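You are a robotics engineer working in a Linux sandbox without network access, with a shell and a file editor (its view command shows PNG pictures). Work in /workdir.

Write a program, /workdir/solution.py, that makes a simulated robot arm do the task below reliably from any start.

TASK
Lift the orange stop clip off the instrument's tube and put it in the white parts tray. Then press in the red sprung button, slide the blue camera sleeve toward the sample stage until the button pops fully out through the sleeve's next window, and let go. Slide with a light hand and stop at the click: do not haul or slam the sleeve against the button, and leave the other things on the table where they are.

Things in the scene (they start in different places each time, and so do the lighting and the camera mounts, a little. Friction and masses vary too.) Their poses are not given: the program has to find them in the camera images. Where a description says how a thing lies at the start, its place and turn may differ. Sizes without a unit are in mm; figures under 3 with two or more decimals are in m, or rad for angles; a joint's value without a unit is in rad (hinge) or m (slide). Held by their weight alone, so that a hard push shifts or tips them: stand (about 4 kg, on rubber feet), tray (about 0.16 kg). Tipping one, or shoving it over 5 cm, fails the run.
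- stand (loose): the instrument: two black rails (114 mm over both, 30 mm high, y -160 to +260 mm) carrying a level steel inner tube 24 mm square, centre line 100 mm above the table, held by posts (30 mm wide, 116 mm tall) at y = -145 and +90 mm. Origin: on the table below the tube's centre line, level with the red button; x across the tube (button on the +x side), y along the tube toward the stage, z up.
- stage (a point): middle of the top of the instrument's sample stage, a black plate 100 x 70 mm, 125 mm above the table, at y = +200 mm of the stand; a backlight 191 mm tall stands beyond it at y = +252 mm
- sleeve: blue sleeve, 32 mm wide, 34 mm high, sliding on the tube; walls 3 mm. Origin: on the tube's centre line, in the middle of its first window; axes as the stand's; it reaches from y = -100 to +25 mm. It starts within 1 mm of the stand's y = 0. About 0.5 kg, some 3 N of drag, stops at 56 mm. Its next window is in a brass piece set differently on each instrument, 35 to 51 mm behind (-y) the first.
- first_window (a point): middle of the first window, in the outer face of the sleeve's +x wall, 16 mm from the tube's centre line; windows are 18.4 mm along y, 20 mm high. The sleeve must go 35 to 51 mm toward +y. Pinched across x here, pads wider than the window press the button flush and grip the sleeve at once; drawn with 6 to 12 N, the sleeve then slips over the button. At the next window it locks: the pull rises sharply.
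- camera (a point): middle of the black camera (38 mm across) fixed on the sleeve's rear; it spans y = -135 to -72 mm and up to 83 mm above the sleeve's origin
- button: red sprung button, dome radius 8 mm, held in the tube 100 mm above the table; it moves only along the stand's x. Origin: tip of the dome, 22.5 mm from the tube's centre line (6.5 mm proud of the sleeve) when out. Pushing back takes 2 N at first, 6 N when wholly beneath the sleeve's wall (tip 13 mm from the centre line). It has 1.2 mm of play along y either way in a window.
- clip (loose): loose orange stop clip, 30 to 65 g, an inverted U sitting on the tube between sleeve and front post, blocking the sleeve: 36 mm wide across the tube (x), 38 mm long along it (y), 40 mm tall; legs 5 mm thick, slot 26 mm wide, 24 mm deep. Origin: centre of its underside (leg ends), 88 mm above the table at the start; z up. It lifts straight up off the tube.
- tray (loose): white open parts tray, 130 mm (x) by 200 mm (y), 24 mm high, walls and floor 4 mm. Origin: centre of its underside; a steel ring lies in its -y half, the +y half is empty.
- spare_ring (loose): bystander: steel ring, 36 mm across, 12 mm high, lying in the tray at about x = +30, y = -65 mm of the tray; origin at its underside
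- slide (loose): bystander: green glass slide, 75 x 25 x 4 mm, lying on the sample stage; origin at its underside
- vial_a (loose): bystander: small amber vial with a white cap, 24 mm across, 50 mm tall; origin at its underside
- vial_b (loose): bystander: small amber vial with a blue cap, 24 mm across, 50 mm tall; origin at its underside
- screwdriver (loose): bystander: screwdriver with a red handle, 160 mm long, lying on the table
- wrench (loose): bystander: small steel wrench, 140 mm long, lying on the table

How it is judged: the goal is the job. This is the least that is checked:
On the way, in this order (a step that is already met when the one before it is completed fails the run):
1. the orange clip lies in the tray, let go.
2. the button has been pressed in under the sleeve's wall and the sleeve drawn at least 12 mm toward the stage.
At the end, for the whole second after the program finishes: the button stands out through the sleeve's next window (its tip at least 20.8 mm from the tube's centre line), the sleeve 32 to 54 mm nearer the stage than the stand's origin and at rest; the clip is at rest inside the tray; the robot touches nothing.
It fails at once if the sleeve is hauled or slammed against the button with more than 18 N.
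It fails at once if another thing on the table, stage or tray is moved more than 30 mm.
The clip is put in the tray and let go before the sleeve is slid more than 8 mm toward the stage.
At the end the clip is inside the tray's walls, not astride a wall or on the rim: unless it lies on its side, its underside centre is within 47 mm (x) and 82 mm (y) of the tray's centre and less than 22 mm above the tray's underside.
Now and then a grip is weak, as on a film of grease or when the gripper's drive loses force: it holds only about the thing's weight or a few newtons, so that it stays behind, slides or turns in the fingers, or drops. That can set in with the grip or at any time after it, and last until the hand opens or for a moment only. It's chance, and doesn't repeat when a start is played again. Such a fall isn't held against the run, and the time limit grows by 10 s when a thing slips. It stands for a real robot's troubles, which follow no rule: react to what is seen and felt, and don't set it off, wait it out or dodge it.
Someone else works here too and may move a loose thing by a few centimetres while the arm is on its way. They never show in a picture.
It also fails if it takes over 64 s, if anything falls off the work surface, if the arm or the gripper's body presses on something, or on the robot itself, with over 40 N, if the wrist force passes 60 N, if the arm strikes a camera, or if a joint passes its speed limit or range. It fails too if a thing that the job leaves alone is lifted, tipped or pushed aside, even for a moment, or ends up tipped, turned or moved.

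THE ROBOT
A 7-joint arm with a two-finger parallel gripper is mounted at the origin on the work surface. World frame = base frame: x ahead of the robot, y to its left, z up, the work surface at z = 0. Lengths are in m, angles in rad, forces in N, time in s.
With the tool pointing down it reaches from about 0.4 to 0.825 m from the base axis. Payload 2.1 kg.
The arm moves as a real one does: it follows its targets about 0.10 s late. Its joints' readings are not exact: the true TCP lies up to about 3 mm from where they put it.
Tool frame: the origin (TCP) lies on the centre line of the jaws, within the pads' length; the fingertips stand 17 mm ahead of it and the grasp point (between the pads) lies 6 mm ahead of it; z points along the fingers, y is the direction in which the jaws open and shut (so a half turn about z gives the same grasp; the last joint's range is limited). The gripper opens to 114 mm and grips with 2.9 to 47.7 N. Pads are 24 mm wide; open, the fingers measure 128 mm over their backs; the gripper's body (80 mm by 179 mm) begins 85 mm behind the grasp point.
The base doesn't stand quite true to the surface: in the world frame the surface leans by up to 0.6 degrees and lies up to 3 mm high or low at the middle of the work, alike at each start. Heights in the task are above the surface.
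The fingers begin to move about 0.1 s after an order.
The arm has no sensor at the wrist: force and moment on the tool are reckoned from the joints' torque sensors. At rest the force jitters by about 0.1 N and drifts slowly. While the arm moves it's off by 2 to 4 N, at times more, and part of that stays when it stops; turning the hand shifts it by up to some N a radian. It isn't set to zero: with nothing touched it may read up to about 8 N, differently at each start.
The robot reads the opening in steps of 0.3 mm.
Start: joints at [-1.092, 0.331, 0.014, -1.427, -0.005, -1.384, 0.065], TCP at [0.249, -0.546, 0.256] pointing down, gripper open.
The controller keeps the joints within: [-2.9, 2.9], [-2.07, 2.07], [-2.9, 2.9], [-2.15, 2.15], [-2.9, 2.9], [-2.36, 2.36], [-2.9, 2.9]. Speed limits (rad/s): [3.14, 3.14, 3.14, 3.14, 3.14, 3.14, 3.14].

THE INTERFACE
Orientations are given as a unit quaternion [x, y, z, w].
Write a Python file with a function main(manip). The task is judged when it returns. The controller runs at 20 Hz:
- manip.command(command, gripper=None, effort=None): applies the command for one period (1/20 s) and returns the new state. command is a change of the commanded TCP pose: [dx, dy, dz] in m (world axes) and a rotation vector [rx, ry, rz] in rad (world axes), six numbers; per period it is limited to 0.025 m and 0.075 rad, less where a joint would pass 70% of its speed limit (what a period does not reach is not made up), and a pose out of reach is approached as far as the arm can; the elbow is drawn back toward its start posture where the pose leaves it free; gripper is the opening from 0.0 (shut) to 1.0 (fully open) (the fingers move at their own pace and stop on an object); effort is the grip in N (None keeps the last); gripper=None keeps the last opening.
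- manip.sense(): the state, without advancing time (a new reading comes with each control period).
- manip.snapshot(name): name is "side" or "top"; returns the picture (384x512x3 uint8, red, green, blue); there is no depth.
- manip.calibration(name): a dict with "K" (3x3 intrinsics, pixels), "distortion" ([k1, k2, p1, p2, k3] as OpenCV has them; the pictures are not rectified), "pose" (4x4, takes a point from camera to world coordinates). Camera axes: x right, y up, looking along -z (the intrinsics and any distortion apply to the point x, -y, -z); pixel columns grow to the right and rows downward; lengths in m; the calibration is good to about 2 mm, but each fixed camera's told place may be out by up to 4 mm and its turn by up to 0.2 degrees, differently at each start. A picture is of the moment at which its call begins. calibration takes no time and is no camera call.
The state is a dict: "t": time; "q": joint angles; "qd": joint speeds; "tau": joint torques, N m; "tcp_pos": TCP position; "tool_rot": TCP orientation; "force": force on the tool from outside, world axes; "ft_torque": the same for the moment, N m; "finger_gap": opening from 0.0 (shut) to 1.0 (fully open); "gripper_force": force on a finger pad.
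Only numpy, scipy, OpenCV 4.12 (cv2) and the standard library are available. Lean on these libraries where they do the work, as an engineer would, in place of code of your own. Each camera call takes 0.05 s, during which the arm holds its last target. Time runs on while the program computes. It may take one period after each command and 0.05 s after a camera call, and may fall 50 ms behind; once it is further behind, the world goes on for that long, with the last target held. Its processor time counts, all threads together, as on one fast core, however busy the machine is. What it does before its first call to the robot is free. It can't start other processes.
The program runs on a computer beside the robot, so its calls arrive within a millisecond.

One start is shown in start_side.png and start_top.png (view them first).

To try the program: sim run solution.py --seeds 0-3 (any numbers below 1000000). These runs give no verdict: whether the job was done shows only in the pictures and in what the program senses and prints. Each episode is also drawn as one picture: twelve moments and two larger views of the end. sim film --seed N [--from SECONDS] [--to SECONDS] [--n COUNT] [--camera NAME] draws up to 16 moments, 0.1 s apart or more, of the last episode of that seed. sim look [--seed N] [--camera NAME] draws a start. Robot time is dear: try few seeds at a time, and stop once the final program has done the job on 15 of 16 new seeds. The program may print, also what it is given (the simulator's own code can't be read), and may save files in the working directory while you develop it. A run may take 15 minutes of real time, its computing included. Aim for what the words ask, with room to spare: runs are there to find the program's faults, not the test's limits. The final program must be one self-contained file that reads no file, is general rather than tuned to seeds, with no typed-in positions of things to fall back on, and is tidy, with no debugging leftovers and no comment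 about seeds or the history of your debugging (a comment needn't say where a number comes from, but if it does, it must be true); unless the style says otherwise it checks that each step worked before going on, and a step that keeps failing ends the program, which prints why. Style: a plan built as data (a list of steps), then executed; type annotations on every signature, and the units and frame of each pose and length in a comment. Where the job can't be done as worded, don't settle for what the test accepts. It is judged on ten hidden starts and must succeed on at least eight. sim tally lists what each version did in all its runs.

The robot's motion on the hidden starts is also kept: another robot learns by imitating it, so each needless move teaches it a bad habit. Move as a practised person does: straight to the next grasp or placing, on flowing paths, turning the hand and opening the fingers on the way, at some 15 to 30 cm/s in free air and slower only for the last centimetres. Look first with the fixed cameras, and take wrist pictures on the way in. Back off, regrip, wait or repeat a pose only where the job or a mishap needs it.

View /workdir/start_side.png

View /workdir/start_top.png

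```bash
cd /workdir; ls -la; sim --help; sim run --help; sim look --help; sim film --help; python3 -c "import cv2,scipy,numpy;print(cv2.__version__,scipy.__version__,numpy.__version__)"; nproc
```

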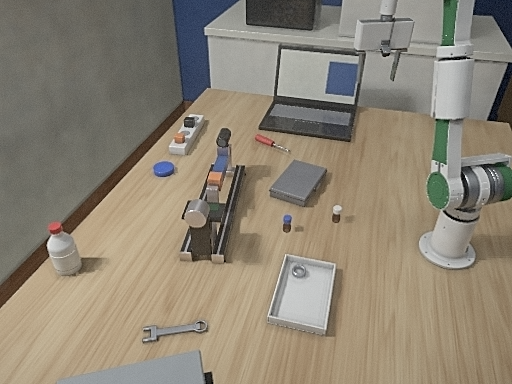

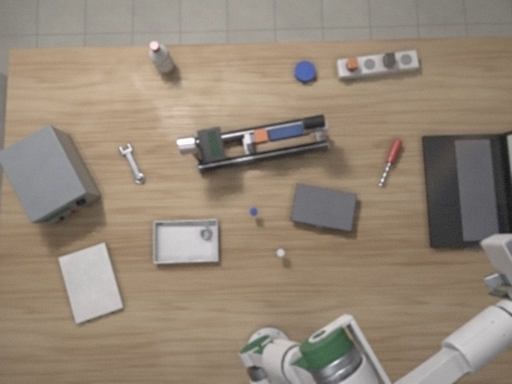

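```text
total 556
drwxr-xr-x  3 agent agent   4096 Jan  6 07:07 .
drwxr-xr-x 23 root  root    4096 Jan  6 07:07 ..
drwxr-xr-x  2 agent agent   4096 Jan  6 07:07 pics
-rw-r--r--  1 agent agent 296005 Jan  1  1970 start_side.png
-rw-r--r--  1 agent agent 253968 Jan  1  1970 start_top.png
usage: sim [-h] {run,look,film,tally} ...

positional arguments:
  {run,look,film,tally}

options:
  -h, --help            show this help message and exit
usage: sim run [-h] [--seeds SEEDS] [--film] program

positional arguments:
  program

options:
  -h, --help     show this help message and exit
  --seeds SEEDS
  --film
usage: sim look [-h] [--seed SEED] [--camera CAMERA]

options:
  -h, --help       show this help message and exit
  --seed SEED
  --camera CAMERA
usage: sim film [-h] [--seed SEED] [--from START] [--to STOP] [--n N]
                [--camera CAMERA]

options:
  -h, --help       show this help message and exit
  --seed SEED
  --from START
  --to STOP
  --n N
  --camera CAMERA
4.12.0 1.16.1 2.3.5
4
```

```bash
cd /workdir; mkdir -p dev; cat > dev/cap.py <<'E'
import numpy as np, cv2, pickle, os, glob
def main(manip):
    s=manip.sense()
    d={'s':s}
    for n in ('side','top'):
        d[n]=[manip.snapshot(n) for _ in range(2)]; d[n+'c']=manip.calibration(n)
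    k=len(glob.glob('/workdir/dev/cap_*.pkl'))
    pickle.dump(d,open(f'/workdir/dev/cap_{k}.pkl','wb'))
    np.set_printoptions(precision=4,suppress=True)
    if k<2: print(s); print(d['sidec'],d['topc'])
E
sim run dev/cap.py --seeds 0-7; ls dev pics
```

```text
seed 0: ran (1.5 s)
  peaks (forces smoothed over 0.04 s; joint_speed as a share of its limit): {'wrist_N': 0.32, 'joint_speed': 0.01}
  printed:
    {'t': 0.0, 'q': array([-1.0936,  0.3348,  0.0172, -1.4314, -0.0002, -1.3836,  0.0647]), 'qd': array([-0.0082,  0.0039, -0.0084, -0.0043, -0.0006,  0.003 ,  0.0013]), 'tau': array([ -1.4186, -20.9258,  -2.1519,  11.5151,  -1.1089,  -0.0822,
             0.1363]), 'tcp_pos': array([ 0.2502, -0.5438,  0.2509]), 'tool_rot': array([ 0.8414, -0.5405, -0.0022, -0.0043]), 'force': array([ 1.9965,  1.734 , -2.7702]), 'ft_torque': array([ 0.2692, -0.2088,  0.0627]), 'gripper_force': 0.0, 'finger_gap': 1.0000176149374669}
    {'K': array([[427.9131,   0.    , 258.5637],
           [  0.    , 427.9131, 189.7237],
           [  0.    ,   0.    ,   1.    ]]), 'distortion': array([0.0466, 0.    , 0.    , 0.    , 0.    ]), 'pose': array([[-0.9679,  0.1597, -0.1941,  0.2965],
           [-0.2504, -0.5475,  0.7985,  0.9333],
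           [ 0.0212,  0.8215,  0.5699,  0.7711],
           [ 0.    ,  0.    ,  0.    ,  1.    ]])} {'K': array([[398.6501,   0.    , 260.0925],
           [  0.    , 398.6501, 187.5703],
           [  0.    ,   0.    ,   1.    ]]), 'distortion': array([0.0119, 0.    , 0.    , 0.    , 0.    ]), 'pose': array([[-0.0059,  0.9888, -0.1492,  0.3464],
           [-1.    , -0.0049,  0.0072,  0.0251],
           [ 0.0064,  0.1492,  0.9888,  1.2476],
           [ 0.    ,  0.    ,  0.    ,  1.    ]])}
seed 1: ran (1.5 s)
  peaks (forces smoothed over 0.04 s; joint_speed as a share of its limit): {'wrist_N': 0.32, 'joint_speed': 0.01}
seed 2: ran (1.5 s)
  peaks (forces smoothed over 0.04 s; joint_speed as a share of its limit): {'wrist_N': 0.32, 'joint_speed': 0.01}
seed 3: ran (1.5 s)
  peaks (forces smoothed over 0.04 s; joint_speed as a share of its limit): {'wrist_N': 0.32, 'joint_speed': 0.01}
  printed:
    {'t': 0.0, 'q': array([-1.0936,  0.3348,  0.0172, -1.4314, -0.0002, -1.3836,  0.0647]), 'qd': array([-0.007 ,  0.0049, -0.0077, -0.0048, -0.0011,  0.0007,  0.0011]), 'tau': array([ -0.775 , -17.8667,  -1.4919,   9.0507,  -0.5615,  -0.2872,
             0.1404]), 'tcp_pos': array([ 0.2502, -0.5438,  0.2509]), 'tool_rot': array([ 0.8414, -0.5405, -0.0022, -0.0043]), 'force': array([1.2744, 0.9886, 2.06  ]), 'ft_torque': array([-0.0195, -0.1021,  0.0555]), 'gripper_force': 0.0, 'finger_gap': 1.0000176149374669}
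    {'K': array([[427.9131,   0.    , 258.5637],
           [  0.    , 427.9131, 189.7237],
           [  0.    ,   0.    ,   1.    ]]), 'distortion': array([0.0466, 0.    , 0.    , 0.    , 0.    ]), 'pose': array([[-0.9697,  0.1456, -0.1962,  0.2761],
           [-0.2438, -0.5286,  0.8131,  0.9552],
           [ 0.0147,  0.8363,  0.5481,  0.7709],
           [ 0.    ,  0.    ,  0.    ,  1.    ]])} {'K': array([[398.6501,   0.    , 260.0925],
           [  0.    , 398.6501, 187.5703],
           [  0.    ,   0.    ,   1.    ]]), 'distortion': array([0.0119, 0.    , 0.    , 0.    , 0.    ]), 'pose': array([[ 0.0231,  0.9921, -0.1231,  0.3544],
           [-0.9997,  0.0225, -0.0069,  0.0361],
           [-0.0041,  0.1232,  0.9924,  1.2746],
           [ 0.    ,  0.    ,  0.    ,  1.    ]])}
seed 4: ran (1.5 s)
  peaks (forces smoothed over 0.04 s; joint_speed as a share of its limit): {'wrist_N': 0.32, 'joint_speed': 0.01}
seed 5: ran (1.5 s)
  peaks (forces smoothed over 0.04 s; joint_speed as a share of its limit): {'wrist_N': 0.32, 'joint_speed': 0.01}
seed 6: ran (1.5 s)
  peaks (forces smoothed over 0.04 s; joint_speed as a share of its limit): {'wrist_N': 0.32, 'joint_speed': 0.01}
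seed 7: ran (1.5 s)
  peaks (forces smoothed over 0.04 s; joint_speed as a share of its limit): {'wrist_N': 0.32, 'joint_speed': 0.01}
8 run
dev:
cap.py
cap_0.pkl
cap_1.pkl
cap_2.pkl
cap_3.pkl
cap_4.pkl
cap_5.pkl
cap_6.pkl
cap_7.pkl

pics:
```

```bash
cd /workdir; ls -la dev; cat > dev/view.py <<'E'
import pickle,cv2,numpy as np,glob
fs=sorted(glob.glob('dev/cap_*.pkl'))
for n in ('top','side'):
    ims=[pickle.load(open(f,'rb'))[n][0][...,::-1] for f in fs]
    ims+= [ims[0]*0]*(9-len(ims))
    cv2.imwrite(f'dev/{n}.png',np.vstack([np.hstack(ims[i:i+3]) for i in (0,3,6)]))
E
python3 dev/view.py
```

View /workdir/dev/top.png

View /workdir/dev/side.png

```text
total 18476
drwxr-xr-x 2 agent agent    4096 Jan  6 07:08 .
drwxr-xr-x 4 agent agent    4096 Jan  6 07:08 ..
-rw-r--r-- 1 agent agent     410 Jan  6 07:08 cap.py
-rw-r--r-- 1 agent agent 2360994 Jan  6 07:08 cap_0.pkl
-rw-r--r-- 1 agent agent 2360994 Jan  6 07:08 cap_1.pkl
-rw-r--r-- 1 agent agent 2360994 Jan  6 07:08 cap_2.pkl
-rw-r--r-- 1 agent agent 2360994 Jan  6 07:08 cap_3.pkl
-rw-r--r-- 1 agent agent 2360994 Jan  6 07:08 cap_4.pkl
-rw-r--r-- 1 agent agent 2360994 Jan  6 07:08 cap_5.pkl
-rw-r--r-- 1 agent agent 2360994 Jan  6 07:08 cap_6.pkl
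-rw-r--r-- 1 agent agent 2360994 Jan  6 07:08 cap_7.pkl
```

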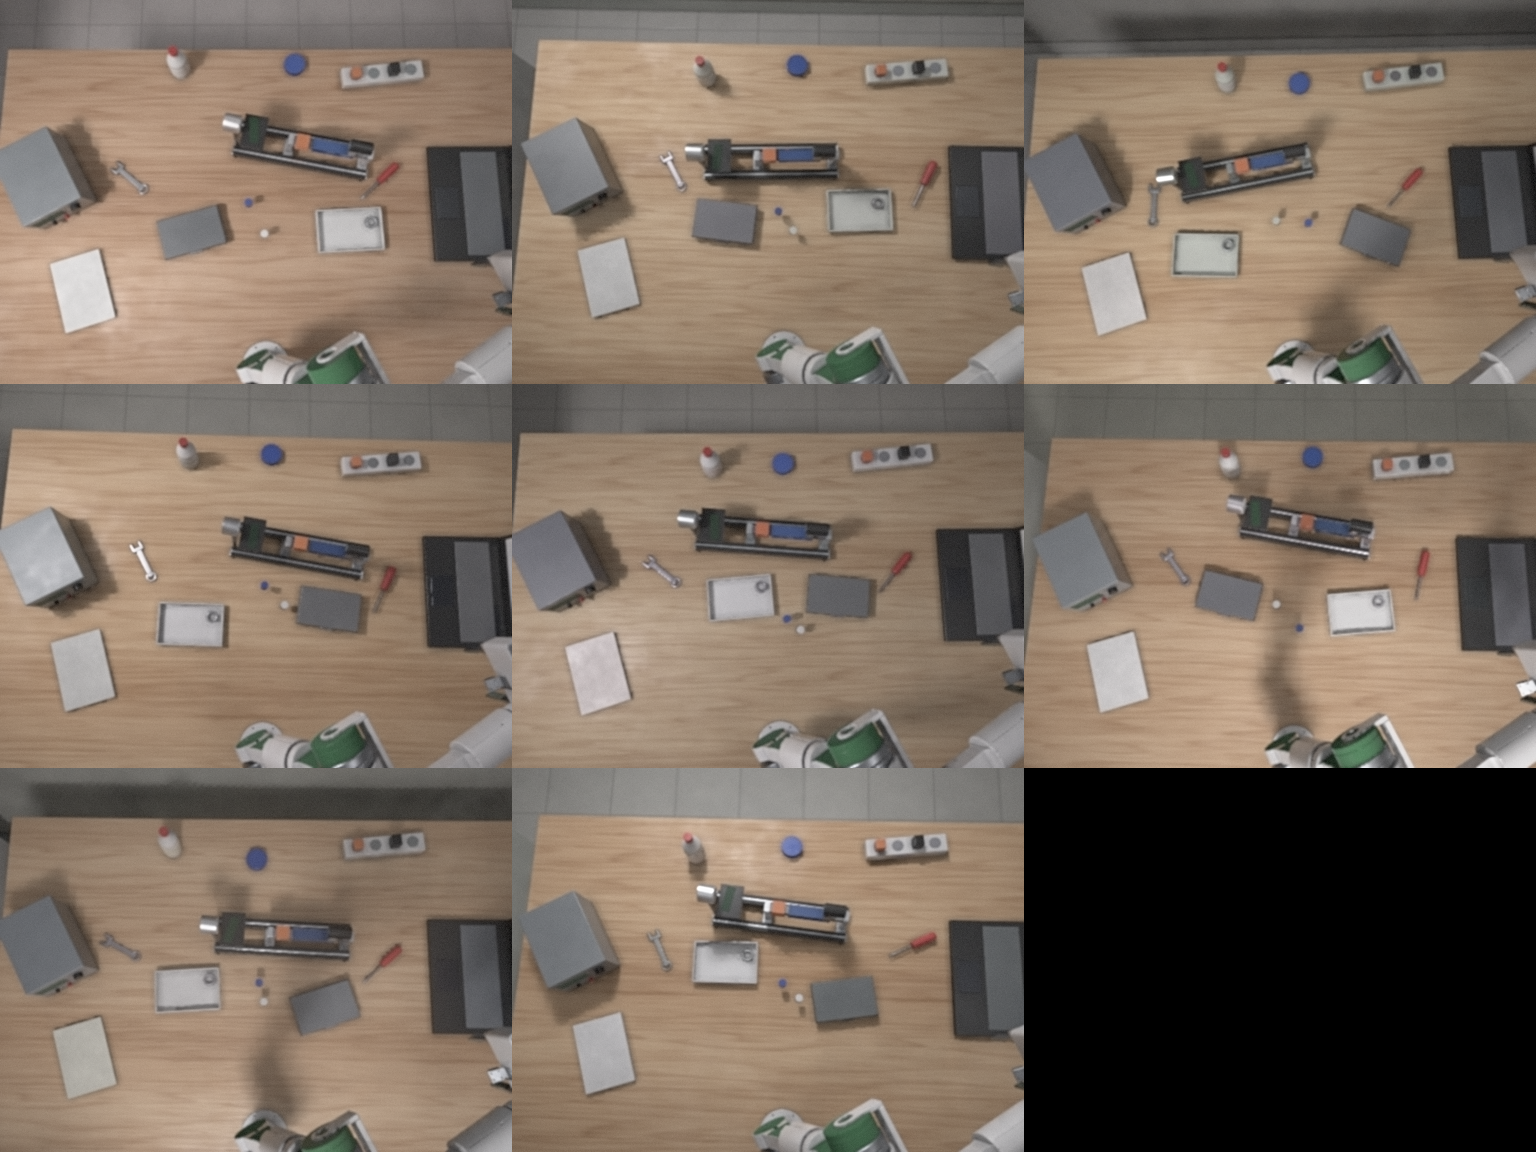

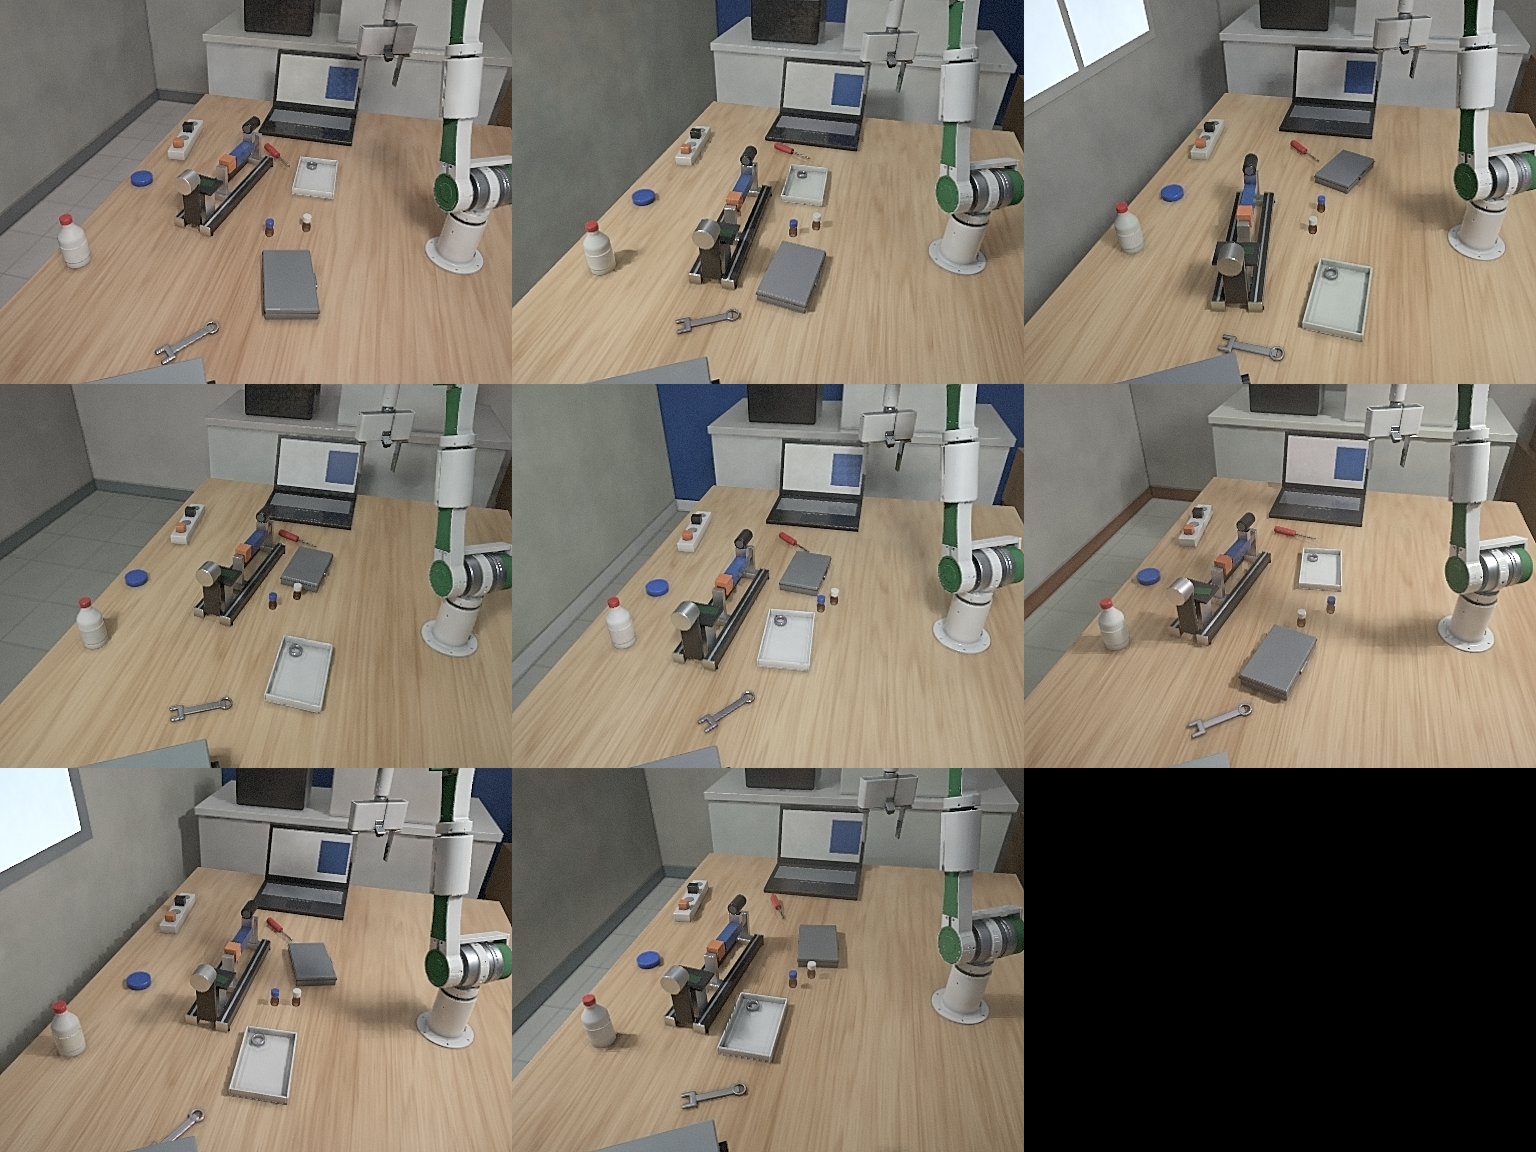

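```bash
cd /workdir; cat > dev/view2.py <<'E'
import pickle,cv2,numpy as np,glob
fs=sorted(glob.glob('dev/cap_*.pkl'))
def find(im):
    h=cv2.cvtColor(im,cv2.COLOR_RGB2HSV)
    m=((h[...,0]>100)&(h[...,0]<125)&(h[...,1]>90)).astype(np.uint8); m[:100]=0; m[:,:165]=0; m[:,360:]=0
    n,l,s,c=cv2.connectedComponentsWithStats(m); return c[1+np.argmax(s[1:,4])].astype(int)
T=[];S=[]
for f in fs:
    d=pickle.load(open(f,'rb'))
    im=d['top'][0]; x,y=find(im); T.append(cv2.resize(im[y-35:y+40,x-115:x+55,::-1],None,fx=5,fy=5,interpolation=cv2.INTER_CUBIC))
    im=d['side'][0].copy(); im2=im.copy(); im2[:,280:]=0; x,y=find(im2); S.append(cv2.resize(im[y-50:y+90,x-55:x+45,::-1],None,fx=4.5,fy=4.5,interpolation=cv2.INTER_CUBIC))
cv2.imwrite('dev/top.png',np.vstack([np.hstack(T[i:i+2]) for i in (0,2,4,6)]))
cv2.imwrite('dev/side.png',np.vstack([np.hstack(S[i:i+4]) for i in (0,4)]))
E
python3 dev/view2.py; sim look --seed 0 --camera foo; sim look --seed 0
```

View /workdir/dev/top.png

View /workdir/dev/side.png

```text
picture: /workdir/pics/look_2.png
Traceback (most recent call last):
  File "/workdir/dev/view2.py", line 10, in <module>
    im=d['top'][0]; x,y=find(im); T.append(cv2.resize(im[y-35:y+40,x-115:x+55,::-1],None,fx=5,fy=5,interpolation=cv2.INTER_CUBIC))
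                        ~~~~^^^^
  File "/workdir/dev/view2.py", line 6, in find
    n,l,s,c=cv2.connectedComponentsWithStats(m); return c[1+np.argmax(s[1:,4])].astype(int)
                                                            ~~~~~~~~~^^^^^^^^^
ValueError: attempt to get argmax of an empty sequence
refused: cameras: side, top
```

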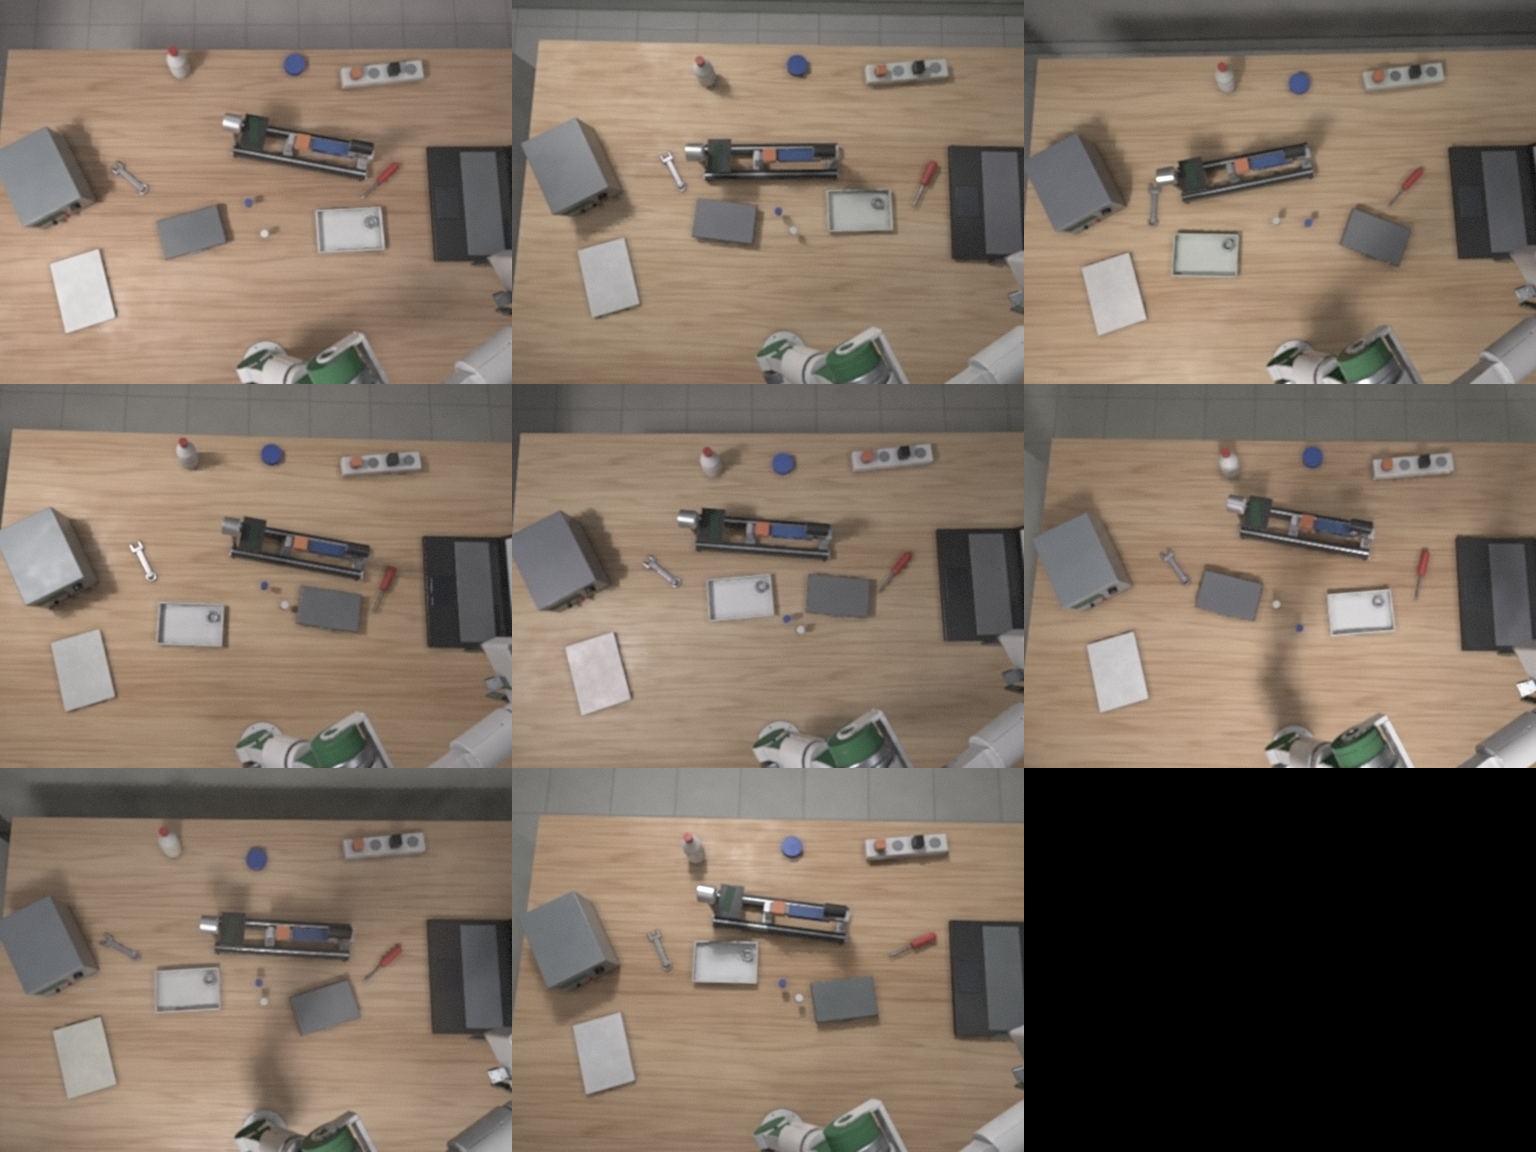

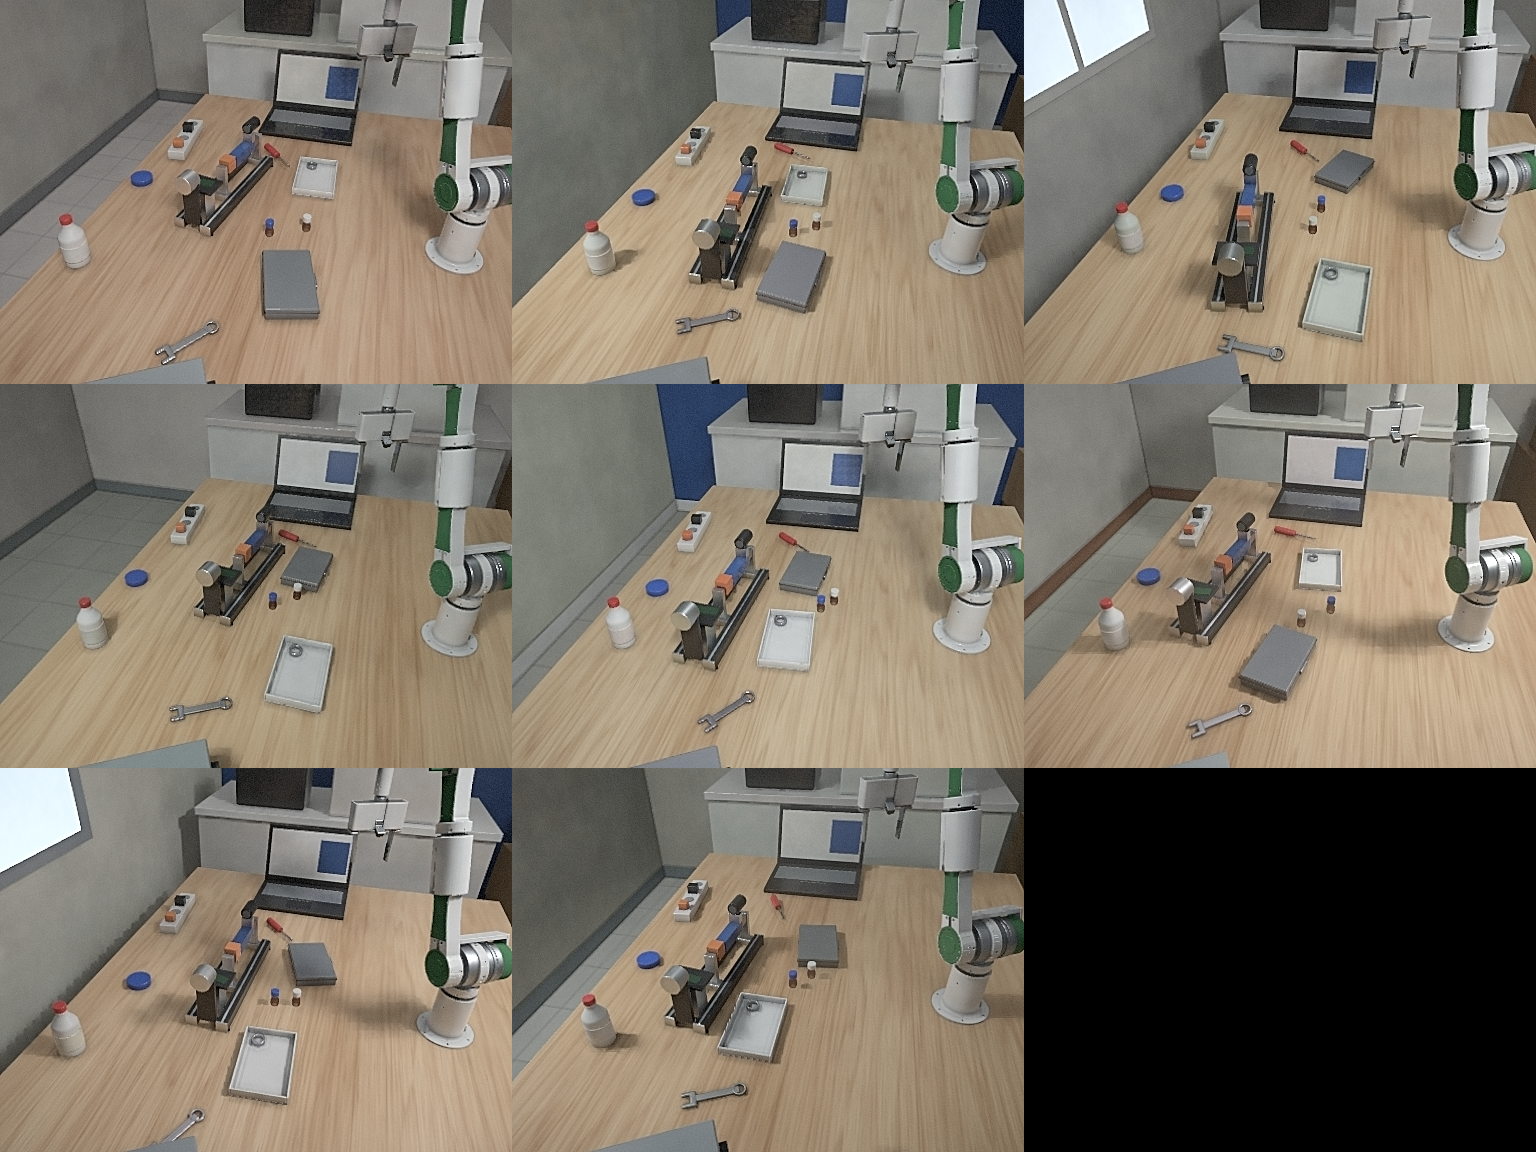

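```bash
cd /workdir; sed -i 's/h\[...,1\]>90/h[...,1]>60/; s/h\[...,0\]<125/h[...,0]<130/' dev/view2.py; python3 dev/view2.py
```

View /workdir/dev/top.png

View /workdir/dev/side.png

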